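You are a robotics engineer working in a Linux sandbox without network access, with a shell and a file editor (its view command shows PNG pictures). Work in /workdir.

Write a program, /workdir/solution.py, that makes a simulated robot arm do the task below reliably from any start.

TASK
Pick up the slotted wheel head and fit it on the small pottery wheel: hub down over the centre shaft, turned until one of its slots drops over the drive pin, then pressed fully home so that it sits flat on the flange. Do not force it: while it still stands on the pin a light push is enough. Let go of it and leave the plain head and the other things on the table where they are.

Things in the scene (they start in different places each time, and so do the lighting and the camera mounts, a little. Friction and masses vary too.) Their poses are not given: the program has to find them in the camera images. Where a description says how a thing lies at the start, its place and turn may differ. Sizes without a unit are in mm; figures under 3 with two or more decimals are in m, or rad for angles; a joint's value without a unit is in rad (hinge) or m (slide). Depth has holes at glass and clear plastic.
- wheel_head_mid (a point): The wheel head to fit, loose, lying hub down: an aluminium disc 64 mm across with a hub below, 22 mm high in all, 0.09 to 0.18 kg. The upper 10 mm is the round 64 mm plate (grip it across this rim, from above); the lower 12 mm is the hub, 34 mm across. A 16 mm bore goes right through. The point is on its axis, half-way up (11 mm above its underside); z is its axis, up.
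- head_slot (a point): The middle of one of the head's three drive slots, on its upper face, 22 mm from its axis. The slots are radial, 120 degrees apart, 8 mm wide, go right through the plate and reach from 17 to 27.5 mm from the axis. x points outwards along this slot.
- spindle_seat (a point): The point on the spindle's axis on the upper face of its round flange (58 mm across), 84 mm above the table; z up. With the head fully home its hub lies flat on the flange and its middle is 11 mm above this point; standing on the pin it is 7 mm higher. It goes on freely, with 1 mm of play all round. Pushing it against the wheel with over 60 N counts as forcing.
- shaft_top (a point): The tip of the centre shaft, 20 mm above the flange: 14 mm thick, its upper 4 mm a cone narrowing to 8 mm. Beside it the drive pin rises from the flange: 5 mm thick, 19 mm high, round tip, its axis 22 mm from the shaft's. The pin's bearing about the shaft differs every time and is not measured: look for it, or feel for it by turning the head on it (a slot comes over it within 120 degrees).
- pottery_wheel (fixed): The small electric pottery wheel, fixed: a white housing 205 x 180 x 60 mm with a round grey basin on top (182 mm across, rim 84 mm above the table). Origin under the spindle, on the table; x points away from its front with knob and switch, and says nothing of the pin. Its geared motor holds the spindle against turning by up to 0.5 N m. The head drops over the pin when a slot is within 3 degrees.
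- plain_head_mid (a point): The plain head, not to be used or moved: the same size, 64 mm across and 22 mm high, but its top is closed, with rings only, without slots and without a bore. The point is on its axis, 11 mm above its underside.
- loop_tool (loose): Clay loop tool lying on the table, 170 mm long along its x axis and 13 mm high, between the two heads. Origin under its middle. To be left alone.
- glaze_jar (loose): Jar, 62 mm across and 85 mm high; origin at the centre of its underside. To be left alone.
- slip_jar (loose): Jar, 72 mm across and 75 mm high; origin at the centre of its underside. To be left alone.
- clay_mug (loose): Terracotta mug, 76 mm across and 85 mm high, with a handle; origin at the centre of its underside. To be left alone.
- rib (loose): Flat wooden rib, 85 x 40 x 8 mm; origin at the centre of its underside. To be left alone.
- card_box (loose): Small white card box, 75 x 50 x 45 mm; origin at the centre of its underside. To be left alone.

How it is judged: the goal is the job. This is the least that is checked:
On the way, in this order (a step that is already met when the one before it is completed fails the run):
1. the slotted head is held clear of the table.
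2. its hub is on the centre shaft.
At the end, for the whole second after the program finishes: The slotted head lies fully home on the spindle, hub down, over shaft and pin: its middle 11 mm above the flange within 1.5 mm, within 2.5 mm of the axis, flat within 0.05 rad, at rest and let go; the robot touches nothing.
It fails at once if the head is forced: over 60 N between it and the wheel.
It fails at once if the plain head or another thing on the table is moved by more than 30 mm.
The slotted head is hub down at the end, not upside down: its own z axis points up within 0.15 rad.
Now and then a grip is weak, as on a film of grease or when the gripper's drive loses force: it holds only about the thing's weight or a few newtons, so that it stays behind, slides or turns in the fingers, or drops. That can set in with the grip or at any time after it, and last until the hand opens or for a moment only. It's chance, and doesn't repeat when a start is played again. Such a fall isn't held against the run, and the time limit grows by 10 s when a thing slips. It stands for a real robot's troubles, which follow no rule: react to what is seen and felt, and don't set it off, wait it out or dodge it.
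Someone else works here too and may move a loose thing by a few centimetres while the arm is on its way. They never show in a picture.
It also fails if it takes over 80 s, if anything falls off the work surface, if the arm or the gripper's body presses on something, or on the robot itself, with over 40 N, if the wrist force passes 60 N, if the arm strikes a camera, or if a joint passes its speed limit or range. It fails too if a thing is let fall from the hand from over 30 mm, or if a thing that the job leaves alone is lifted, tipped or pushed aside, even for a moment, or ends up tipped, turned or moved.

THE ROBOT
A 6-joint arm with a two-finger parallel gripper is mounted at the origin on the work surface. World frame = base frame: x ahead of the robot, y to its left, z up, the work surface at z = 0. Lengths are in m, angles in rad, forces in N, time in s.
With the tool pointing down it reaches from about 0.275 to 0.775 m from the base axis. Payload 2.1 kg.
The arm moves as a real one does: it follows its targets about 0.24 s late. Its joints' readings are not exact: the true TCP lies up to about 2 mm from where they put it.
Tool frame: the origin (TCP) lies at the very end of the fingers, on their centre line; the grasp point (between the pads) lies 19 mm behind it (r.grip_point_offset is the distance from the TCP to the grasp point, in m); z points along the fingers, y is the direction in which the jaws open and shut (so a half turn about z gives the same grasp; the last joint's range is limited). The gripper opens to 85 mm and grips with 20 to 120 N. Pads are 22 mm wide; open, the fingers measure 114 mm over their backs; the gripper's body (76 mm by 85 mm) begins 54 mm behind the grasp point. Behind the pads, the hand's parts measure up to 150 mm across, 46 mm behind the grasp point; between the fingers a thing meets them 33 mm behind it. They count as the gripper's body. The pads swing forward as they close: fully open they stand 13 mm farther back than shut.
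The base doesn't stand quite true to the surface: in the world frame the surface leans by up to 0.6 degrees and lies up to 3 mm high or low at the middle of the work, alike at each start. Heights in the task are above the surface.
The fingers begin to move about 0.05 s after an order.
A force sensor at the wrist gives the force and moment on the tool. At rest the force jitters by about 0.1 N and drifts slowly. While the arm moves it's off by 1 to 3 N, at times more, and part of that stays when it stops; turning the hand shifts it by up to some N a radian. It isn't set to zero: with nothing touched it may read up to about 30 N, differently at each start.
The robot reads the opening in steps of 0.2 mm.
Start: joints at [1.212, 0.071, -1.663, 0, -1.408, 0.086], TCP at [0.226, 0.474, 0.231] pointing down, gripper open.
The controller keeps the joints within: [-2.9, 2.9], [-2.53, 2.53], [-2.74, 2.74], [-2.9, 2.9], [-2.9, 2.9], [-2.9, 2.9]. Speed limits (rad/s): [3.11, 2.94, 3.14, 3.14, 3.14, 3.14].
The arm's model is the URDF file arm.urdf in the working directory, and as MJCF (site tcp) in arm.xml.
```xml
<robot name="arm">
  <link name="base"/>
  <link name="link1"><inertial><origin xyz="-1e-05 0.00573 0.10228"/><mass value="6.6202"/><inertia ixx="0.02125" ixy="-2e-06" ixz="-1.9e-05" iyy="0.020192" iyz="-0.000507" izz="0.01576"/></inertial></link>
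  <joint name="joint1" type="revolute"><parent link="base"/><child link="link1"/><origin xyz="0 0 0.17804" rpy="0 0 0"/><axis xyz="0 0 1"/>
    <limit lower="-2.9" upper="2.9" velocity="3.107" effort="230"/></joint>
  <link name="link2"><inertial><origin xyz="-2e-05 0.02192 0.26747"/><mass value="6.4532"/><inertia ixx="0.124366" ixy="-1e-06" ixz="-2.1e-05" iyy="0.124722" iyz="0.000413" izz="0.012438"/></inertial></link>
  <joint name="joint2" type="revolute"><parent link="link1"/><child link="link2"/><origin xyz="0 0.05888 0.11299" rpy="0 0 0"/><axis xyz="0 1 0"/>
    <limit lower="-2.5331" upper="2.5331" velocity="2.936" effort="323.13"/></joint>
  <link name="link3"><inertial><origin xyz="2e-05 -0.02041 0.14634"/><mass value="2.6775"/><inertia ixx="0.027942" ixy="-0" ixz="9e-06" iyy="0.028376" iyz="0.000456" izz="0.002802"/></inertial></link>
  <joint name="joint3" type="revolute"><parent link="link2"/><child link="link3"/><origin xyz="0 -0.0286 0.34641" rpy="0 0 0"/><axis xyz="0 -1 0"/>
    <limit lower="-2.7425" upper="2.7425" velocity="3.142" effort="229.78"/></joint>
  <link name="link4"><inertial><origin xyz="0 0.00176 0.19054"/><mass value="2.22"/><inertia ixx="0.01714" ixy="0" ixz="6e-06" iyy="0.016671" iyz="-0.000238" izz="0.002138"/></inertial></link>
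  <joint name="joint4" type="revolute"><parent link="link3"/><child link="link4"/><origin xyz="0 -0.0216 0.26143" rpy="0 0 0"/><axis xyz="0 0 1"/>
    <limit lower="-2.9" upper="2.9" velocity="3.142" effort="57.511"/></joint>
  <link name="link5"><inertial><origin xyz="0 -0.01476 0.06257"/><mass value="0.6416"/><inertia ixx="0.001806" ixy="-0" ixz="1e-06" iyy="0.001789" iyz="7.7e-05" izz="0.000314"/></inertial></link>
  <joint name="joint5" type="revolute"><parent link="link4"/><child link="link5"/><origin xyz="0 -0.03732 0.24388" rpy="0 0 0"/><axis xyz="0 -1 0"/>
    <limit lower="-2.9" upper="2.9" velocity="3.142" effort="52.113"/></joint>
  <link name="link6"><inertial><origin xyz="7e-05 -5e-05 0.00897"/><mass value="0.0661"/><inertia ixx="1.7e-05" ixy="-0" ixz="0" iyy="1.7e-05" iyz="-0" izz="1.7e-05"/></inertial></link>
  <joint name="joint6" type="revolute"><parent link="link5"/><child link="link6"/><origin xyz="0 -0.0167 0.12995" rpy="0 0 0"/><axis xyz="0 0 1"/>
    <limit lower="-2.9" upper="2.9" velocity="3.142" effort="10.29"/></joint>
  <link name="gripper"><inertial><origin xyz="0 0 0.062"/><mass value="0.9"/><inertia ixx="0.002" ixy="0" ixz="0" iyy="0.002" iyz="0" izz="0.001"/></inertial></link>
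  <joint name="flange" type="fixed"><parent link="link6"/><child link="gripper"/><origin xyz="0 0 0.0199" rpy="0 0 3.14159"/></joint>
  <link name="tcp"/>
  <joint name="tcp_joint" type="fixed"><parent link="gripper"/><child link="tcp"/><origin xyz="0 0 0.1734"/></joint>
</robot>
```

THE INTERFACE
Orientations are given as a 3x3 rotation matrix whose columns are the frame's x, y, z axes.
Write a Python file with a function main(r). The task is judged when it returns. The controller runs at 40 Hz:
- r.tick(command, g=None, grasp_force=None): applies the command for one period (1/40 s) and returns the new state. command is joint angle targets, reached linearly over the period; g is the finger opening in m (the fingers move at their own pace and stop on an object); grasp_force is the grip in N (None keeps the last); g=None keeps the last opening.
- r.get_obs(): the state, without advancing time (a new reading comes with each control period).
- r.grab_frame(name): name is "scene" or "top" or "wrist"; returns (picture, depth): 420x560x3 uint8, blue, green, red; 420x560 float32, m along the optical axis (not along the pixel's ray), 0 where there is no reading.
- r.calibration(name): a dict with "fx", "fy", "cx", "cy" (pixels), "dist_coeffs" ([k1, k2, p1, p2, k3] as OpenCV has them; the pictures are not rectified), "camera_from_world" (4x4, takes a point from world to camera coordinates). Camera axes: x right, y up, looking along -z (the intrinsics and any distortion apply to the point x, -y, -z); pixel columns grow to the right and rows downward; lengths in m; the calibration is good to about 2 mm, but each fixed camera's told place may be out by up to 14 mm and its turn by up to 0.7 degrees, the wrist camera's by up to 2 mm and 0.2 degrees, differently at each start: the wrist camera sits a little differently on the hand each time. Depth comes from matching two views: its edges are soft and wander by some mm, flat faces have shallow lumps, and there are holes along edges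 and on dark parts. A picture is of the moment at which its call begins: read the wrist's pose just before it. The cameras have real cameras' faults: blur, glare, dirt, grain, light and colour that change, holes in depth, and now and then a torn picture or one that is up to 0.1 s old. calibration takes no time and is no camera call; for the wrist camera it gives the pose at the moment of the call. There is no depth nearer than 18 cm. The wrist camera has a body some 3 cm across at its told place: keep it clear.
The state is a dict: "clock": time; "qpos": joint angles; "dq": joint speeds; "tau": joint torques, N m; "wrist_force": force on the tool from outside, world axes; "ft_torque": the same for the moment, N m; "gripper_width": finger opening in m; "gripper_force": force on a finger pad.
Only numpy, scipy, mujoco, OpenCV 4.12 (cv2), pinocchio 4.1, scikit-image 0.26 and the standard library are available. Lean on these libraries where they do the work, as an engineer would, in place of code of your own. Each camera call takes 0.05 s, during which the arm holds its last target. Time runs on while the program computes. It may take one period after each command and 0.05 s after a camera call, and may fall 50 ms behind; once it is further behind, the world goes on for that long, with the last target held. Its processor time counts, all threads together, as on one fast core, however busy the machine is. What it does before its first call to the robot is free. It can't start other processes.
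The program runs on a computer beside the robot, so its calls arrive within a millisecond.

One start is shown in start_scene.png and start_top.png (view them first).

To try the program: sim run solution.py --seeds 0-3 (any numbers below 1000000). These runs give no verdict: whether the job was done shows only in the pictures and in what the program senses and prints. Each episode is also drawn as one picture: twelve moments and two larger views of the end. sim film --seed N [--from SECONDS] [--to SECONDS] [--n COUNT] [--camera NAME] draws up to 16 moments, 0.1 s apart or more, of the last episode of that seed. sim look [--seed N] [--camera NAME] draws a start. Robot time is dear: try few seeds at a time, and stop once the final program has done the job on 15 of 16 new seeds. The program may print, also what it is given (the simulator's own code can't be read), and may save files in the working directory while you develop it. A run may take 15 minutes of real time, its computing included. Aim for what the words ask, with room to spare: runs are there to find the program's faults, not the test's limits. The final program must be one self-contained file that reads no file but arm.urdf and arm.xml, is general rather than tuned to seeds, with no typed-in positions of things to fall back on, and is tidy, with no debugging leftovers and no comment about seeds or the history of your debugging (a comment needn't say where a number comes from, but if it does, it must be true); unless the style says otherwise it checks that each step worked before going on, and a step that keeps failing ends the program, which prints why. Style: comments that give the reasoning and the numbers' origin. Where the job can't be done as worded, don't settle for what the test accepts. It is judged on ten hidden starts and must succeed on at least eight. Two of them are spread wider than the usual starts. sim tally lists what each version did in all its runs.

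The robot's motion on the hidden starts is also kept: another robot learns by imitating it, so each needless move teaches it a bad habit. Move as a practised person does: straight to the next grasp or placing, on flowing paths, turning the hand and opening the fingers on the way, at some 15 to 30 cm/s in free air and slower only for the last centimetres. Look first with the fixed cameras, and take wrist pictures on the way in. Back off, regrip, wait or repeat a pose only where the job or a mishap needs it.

```bash
cd /workdir; ls -la; cat arm.xml; sim --help; nproc
```

View /workdir/start_scene.png

View /workdir/start_top.png

```text
total 664
drwxr-xr-x  3 agent agent   4096 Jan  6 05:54 .
drwxr-xr-x 23 root  root    4096 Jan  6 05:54 ..
-rw-r--r--  1 agent agent   3038 Jan  1  1970 arm.urdf
-rw-r--r--  1 agent agent   2074 Jan  1  1970 arm.xml
drwxr-xr-x  2 agent agent   4096 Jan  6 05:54 pics
-rw-r--r--  1 agent agent 355530 Jan  1  1970 start_scene.png
-rw-r--r--  1 agent agent 302358 Jan  1  1970 start_top.png
<mujoco model="arm">
  <compiler angle="radian" eulerseq="XYZ"/>
  <worldbody>
    <body name="link1" pos="0 0 0.17804" euler="0 0 0">
      <joint name="joint1" axis="0 0 1" range="-2.9 2.9" armature="7.16"/>
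      <inertial pos="-1e-05 0.00573 0.10228" mass="6.6202" fullinertia="0.02125 0.020192 0.01576 -2e-06 -1.9e-05 -0.000507"/>
      <body name="link2" pos="0 0.05888 0.11299" euler="0 0 0">
        <joint name="joint2" axis="0 1 0" range="-2.5331 2.5331" armature="12"/>
        <inertial pos="-2e-05 0.02192 0.26747" mass="6.4532" fullinertia="0.124366 0.124722 0.012438 -1e-06 -2.1e-05 0.000413"/>
        <body name="link3" pos="0 -0.0286 0.34641" euler="0 0 0">
          <joint name="joint3" axis="0 -1 0" range="-2.7425 2.7425" armature="4.16"/>
          <inertial pos="2e-05 -0.02041 0.14634" mass="2.6775" fullinertia="0.027942 0.028376 0.002802 -0 9e-06 0.000456"/>
          <body name="link4" pos="0 -0.0216 0.26143" euler="0 0 0">
            <joint name="joint4" axis="0 0 1" range="-2.9 2.9" armature="0.275"/>
            <inertial pos="0 0.00176 0.19054" mass="2.22" fullinertia="0.01714 0.016671 0.002138 0 6e-06 -0.000238"/>
            <body name="link5" pos="0 -0.03732 0.24388" euler="0 0 0">
              <joint name="joint5" axis="0 -1 0" range="-2.9 2.9" armature="0.25"/>
              <inertial pos="0 -0.01476 0.06257" mass="0.6416" fullinertia="0.001806 0.001789 0.000314 -0 1e-06 7.7e-05"/>
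              <body name="link6" pos="0 -0.0167 0.12995" euler="0 0 0">
                <joint name="joint6" axis="0 0 1" range="-2.9 2.9" armature="0.0277"/>
                <inertial pos="7e-05 -5e-05 0.00897" mass="0.0661" fullinertia="1.7e-05 1.7e-05 1.7e-05 -0 0 -0"/>
                <body name="gripper" pos="0 0 0.0199" euler="0 0 3.14159">
                  <inertial pos="0 0 0.062" mass="0.9" diaginertia="0.002 0.002 0.001"/>
                  <site name="tcp" pos="0 0 0.1734"/>
                </body>
              </body>
            </body>
          </body>
        </body>
      </body>
    </body>
  </worldbody>
</mujoco>usage: sim [-h] {run,look,film,tally} ...

positional arguments:
  {run,look,film,tally}

options:
  -h, --help            show this help message and exit
4
```

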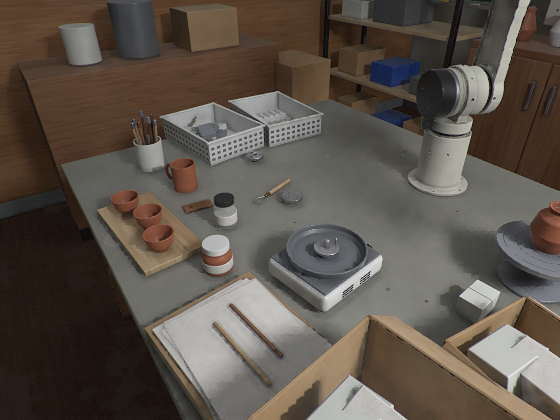

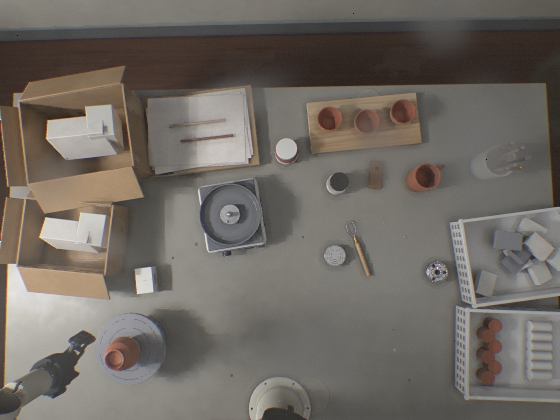

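```bash
cd /workdir; sim run --help; sim look --help; sim film --help; sim tally; ls pics; python3 -c "import cv2,sys;print(cv2.__version__,sys.version)"; python3 -c "import matplotlib"
```

```text
usage: sim run [-h] [--seeds SEEDS] [--film] program

positional arguments:
  program

options:
  -h, --help     show this help message and exit
  --seeds SEEDS
  --film
usage: sim look [-h] [--seed SEED] [--camera CAMERA]

options:
  -h, --help       show this help message and exit
  --seed SEED
  --camera CAMERA
usage: sim film [-h] [--seed SEED] [--from START] [--to STOP] [--n N]
                [--camera CAMERA]

options:
  -h, --help       show this help message and exit
  --seed SEED
  --from START
  --to STOP
  --n N
  --camera CAMERA
no runs yet
4.12.0 3.13.15 (main, Aug  5 2026, 12:25:43) [GCC 15.3.0]
Traceback (most recent call last):
  File "<string>", line 1, in <module>
    import matplotlib
ModuleNotFoundError: No module named 'matplotlib'
```

```bash
cd /workdir; mkdir -p data; cat > cap.py <<'E'
import numpy as np, pickle, time, os
def main(r):
    o=r.get_obs(); print(o, r.grip_point_offset)
    d={'obs':o}
    for n in ['top','scene','wrist']:
        d[n]=[]
        for k in range(3 if n!='wrist' else 1):
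            c=r.calibration(n); im,de=r.grab_frame(n); d[n].append((c,im,de))
        print(n,c)
    i=0
    while os.path.exists(f'data/cap{i}.pkl'): i+=1
    pickle.dump(d,open(f'data/cap{i}.pkl','wb'))
    print([a for a in dir(r) if not a.startswith('_')])
E
sim run cap.py --seeds 0; ls data pics
```

```text
seed 0: ran (1.65 s)
  peaks (forces smoothed over 0.04 s; joint_speed as a share of its limit): {'wrist_N': 0.03, 'joint_speed': 0.0}
  printed:
    {'clock': 0.0, 'qpos': array([ 1.21149861e+00,  7.06280497e-02, -1.66332263e+00,  7.31554452e-05,
           -1.40771049e+00,  8.64853735e-02]), 'dq': array([ 0.00151434, -0.0012796 , -0.00360993, -0.00128446, -0.0022073 ,
           -0.00020404]), 'tau': array([-2.15315954e-01, -2.77289853e+01,  2.40134563e+01, -8.01031344e-01,
            2.34830541e-02,  2.49102645e-03]), 'wrist_force': array([ 3.13504999,  5.81740857, -9.7308805 ]), 'ft_torque': array([ 0.13454293, -0.17807982, -0.06244646]), 'gripper_force': 0.0, 'gripper_width': 0.085358} 0.0187
    top {'fx': 405.74333333333334, 'fy': 405.88916666666665, 'cx': 281.18, 'cy': 209.58166666666665, 'dist_coeffs': array([ 8.700e-03, -5.664e-02, -3.500e-04,  8.000e-05,  3.764e-02]), 'camera_from_world': array([[-0.01301613, -0.9999093 ,  0.00346082, -0.02424462],
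           [ 0.9977283 , -0.01275879,  0.06614724, -0.59779832],
           [-0.06609708,  0.00431394,  0.99780387, -1.22694634],
           [ 0.        ,  0.        ,  0.        ,  1.        ]])}
    scene {'fx': 403.15333333333336, 'fy': 403.27583333333337, 'cx': 281.72249999999997, 'cy': 209.98416666666665, 'dist_coeffs': array([0., 0., 0., 0., 0.]), 'camera_from_world': array([[-0.82645632,  0.56262907,  0.02045662,  0.47828493],
           [-0.311706  , -0.48752416,  0.81557315,  0.1012921 ],
           [ 0.46883826,  0.66765913,  0.57829229, -1.33823359],
           [ 0.        ,  0.        ,  0.        ,  1.        ]])}
    wrist {'fx': 378.34999999999997, 'fy': 378.175, 'cx': 280.375, 'cy': 209.85, 'dist_coeffs': array([-0.028 ,  0.0185,  0.    ,  0.    ,  0.    ]), 'camera_from_world': array([[ 9.02476937e-01, -4.30737776e-01,  5.88726170e-04,
             2.08249697e-02],
           [ 4.16128116e-01,  8.71512357e-01, -2.59429377e-01,
            -4.73349196e-01],
           [ 1.11232951e-01,  2.34374015e-01,  9.65761902e-01,
            -5.14173200e-01],
           [ 0.00000000e+00,  0.00000000e+00,  0.00000000e+00,
             1.00000000e+00]])}
    ['Unreachable', 'calibration', 'get_obs', 'grab_frame', 'grip_point_offset', 'tick']
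1 run
data:
cap0.pkl

pics:
```

```bash
cd /workdir; sim run cap.py --seeds 1-7 | grep -E "^seed"; ls data pics; cat > v0.py <<'E'
import pickle,numpy as np,cv2
ims=[];
for i in range(8):
    d=pickle.load(open(f'data/cap{i}.pkl','rb'))
    ims.append(d['top'][0][1])
cv2.imwrite('pics/tops.png',np.vstack([np.hstack(ims[k:k+3]) for k in (0,3)]))
d=pickle.load(open('data/cap0.pkl','rb'))
def dv(de,a,b): 
    o=cv2.applyColorMap(np.clip((de-a)/(b-a)*255,0,255).astype(np.uint8),cv2.COLORMAP_TURBO);o[de==0]=0;return o
cv2.imwrite('pics/d0.png',np.vstack([np.hstack([d[n][0][1] for n in ['top','scene','wrist']]),np.hstack([dv(d['top'][0][2],1.1,1.35),dv(d['scene'][0][2],.5,1.6),dv(d['wrist'][0][2],.2,.6)])]))
E
python3 v0.py
```

View /workdir/pics/tops.png

View /workdir/pics/d0.png

```text
seed 1: ran (1.65 s)
seed 2: ran (1.7 s, 0.05 s of it while the program computed)
seed 3: ran (1.65 s)
seed 4: ran (1.65 s)
seed 5: ran (1.65 s)
seed 6: ran (1.65 s)
seed 7: ran (1.65 s)
data:
cap0.pkl
cap1.pkl
cap2.pkl
cap3.pkl
cap4.pkl
cap5.pkl
cap6.pkl
cap7.pkl

pics:
```

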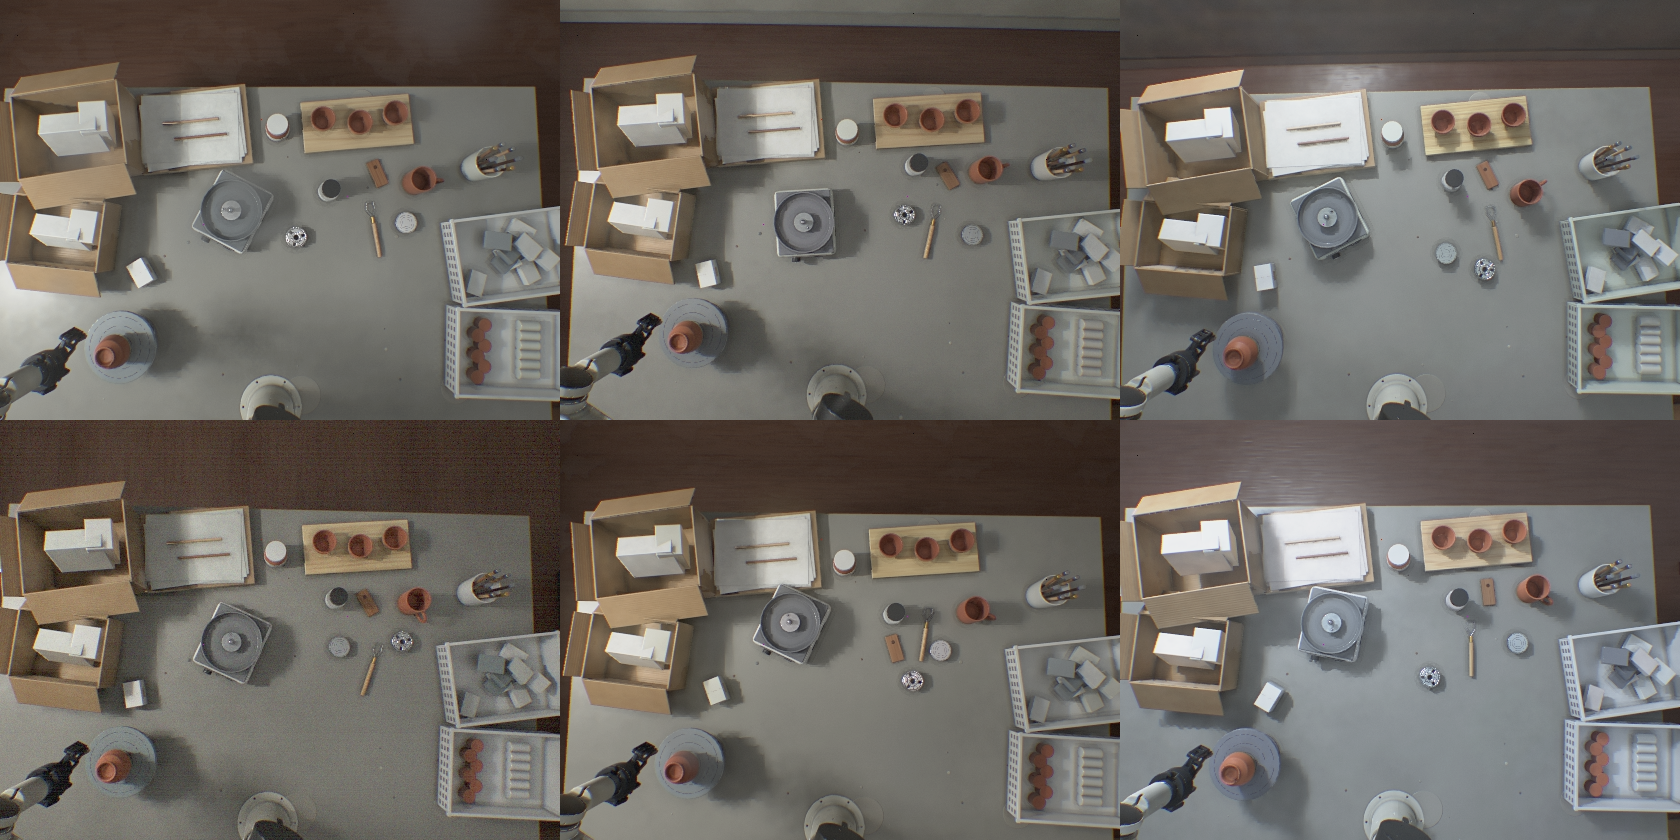

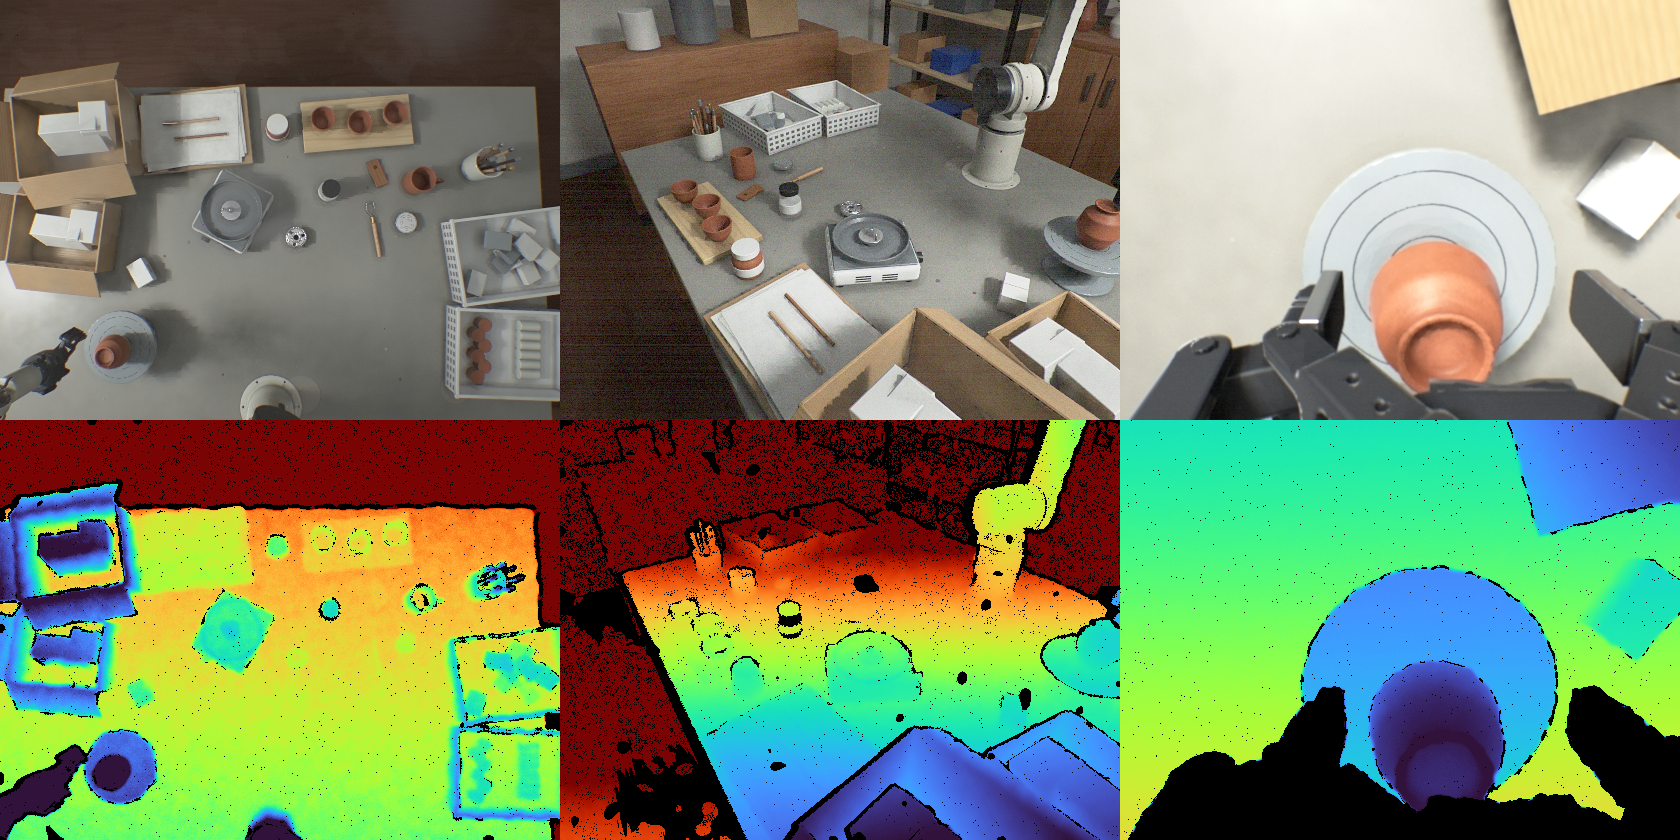

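```bash
cd /workdir; cat > v1.py <<'E'
import pickle,numpy as np,cv2,mujoco
np.set_printoptions(precision=4,suppress=True)
def cloud(c,de):
    K=np.array([[c['fx'],0,c['cx']],[0,c['fy'],c['cy']],[0,0,1]])
    u,v=np.meshgrid(np.arange(560.),np.arange(420.))
    n=cv2.undistortPoints(np.stack([u,v],-1).reshape(-1,1,2),K,c['dist_coeffs']).reshape(420,560,2)
    P=np.stack([n[...,0]*de,-n[...,1]*de,-de],-1)
    T=np.linalg.inv(c['camera_from_world'])
    return P@T[:3,:3].T+T[:3,3]
m=mujoco.MjModel.from_xml_path('arm.xml');D=mujoco.MjData(m)
rows=[]
for i in range(8):
    d=pickle.load(open(f'data/cap{i}.pkl','rb'))
    c,im,de=d['top'][0]
    P=cloud(c,de)
    ok=(de>0)&(abs(P[...,2])<.03)&(P[...,0]>.15)&(P[...,0]<.7)&(abs(P[...,1])<.5)
    Q=P[ok]
    for it in range(6):
        A=np.c_[Q[:,:2],np.ones(len(Q))];w=np.linalg.lstsq(A,Q[:,2],rcond=None)[0];e=Q[:,2]-A@w;Q=Q[abs(e)<2.5*e.std()]
    H=P[...,2]-P[...,0]*w[0]-P[...,1]*w[1]-w[2]
    print(i,w,e.std(),np.linalg.inv(c['camera_from_world'])[:3,3],np.linalg.inv(d['scene'][0][0]['camera_from_world'])[:3,3], 'vase',np.percentile(H[320:380,90:140][de[320:380,90:140]>0],99),'box',np.percentile(H[180:295,70:135][de[180:295,70:135]>0],99))
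    D.qpos[:]=d['obs']['qpos'];mujoco.mj_kinematics(m,D)
    T=np.eye(4);T[:3,:3]=D.site_xmat[0].reshape(3,3);T[:3,3]=D.site_xpos[0]
    if i<2: print(T);print(np.linalg.inv(d['wrist'][0][0]['camera_from_world']@T))
    hv=cv2.applyColorMap(np.clip((H+.01)/.12*255,0,255).astype(np.uint8),cv2.COLORMAP_TURBO);hv[de==0]=0
    if i<4: rows.append(cv2.resize(np.hstack([im[150:300,180:460],hv[150:300,180:460]]),None,fx=3,fy=3,interpolation=cv2.INTER_CUBIC))
cv2.imwrite('pics/z.png',np.vstack(rows))
E
python3 v1.py
```

View /workdir/pics/z.png

```text
0 [-0.0118  0.0002  0.0156] 0.0032150093580686 [ 0.515  -0.0266  1.2639] [1.0543 0.6738 0.6815] vase 0.19348998910778775 box 0.14899395631549311
[[ 0.4312  0.9023 -0.0001  0.2263]
 [ 0.9023 -0.4312 -0.      0.4737]
 [-0.0001 -0.0001 -1.      0.2312]
 [ 0.      0.      0.      1.    ]]
[[ 0.0005  0.9658  0.2594  0.0655]
 [ 1.     -0.0003 -0.0008 -0.0213]
 [-0.0007  0.2594 -0.9658 -0.1425]
 [ 0.      0.      0.      1.    ]]
1 [-0.0096 -0.0096  0.0135] 0.003386866182397503 [ 0.5184 -0.0161  1.292 ] [1.0727 0.6727 0.661 ] vase 0.2712565054378394 box 0.13716119511931046
[[ 0.4312  0.9023 -0.0001  0.2263]
 [ 0.9023 -0.4312 -0.      0.4737]
 [-0.0001 -0.0001 -1.      0.2312]
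 [ 0.      0.      0.      1.    ]]
[[ 0.0005  0.9658  0.2594  0.0655]
 [ 1.     -0.0003 -0.0008 -0.0213]
 [-0.0007  0.2594 -0.9658 -0.1425]
 [ 0.      0.      0.      1.    ]]
2 [-0.0107  0.0081  0.0054] 0.0034060696452811704 [ 0.4878 -0.013   1.2788] [1.0601 0.6546 0.6354] vase 0.19550240691492884 box 0.16161901786206745
3 [-0.0043  0.      0.0135] 0.0032969092025931586 [0.5063 0.0002 1.2929] [1.0708 0.6863 0.6592] vase 0.19246991328819993 box 0.1460366113648405
4 [-0.0128 -0.0005  0.0031] 0.003421248808997783 [ 0.4905 -0.0272  1.2787] [1.0694 0.6954 0.6675] vase 0.26660231256986405 box 0.1560331650761074
5 [-0.0089 -0.0018 -0.0053] 0.0033537464766171736 [ 0.5018 -0.0037  1.2686] [1.0643 0.6666 0.664 ] vase 0.1955302897799107 box 0.1531902197290548
6 [-0.0065 -0.0101  0.0054] 0.0033408223981358145 [ 0.5255 -0.0277  1.2765] [1.0577 0.6747 0.6729] vase 0.19352763630216688 box 0.15136884634774206
7 [-0.001  -0.0021  0.005 ] 0.0033432301404604818 [ 0.4824 -0.0266  1.265 ] [1.046  0.6631 0.6375] vase 0.19390211295291093 box 0.14491954773078158
```

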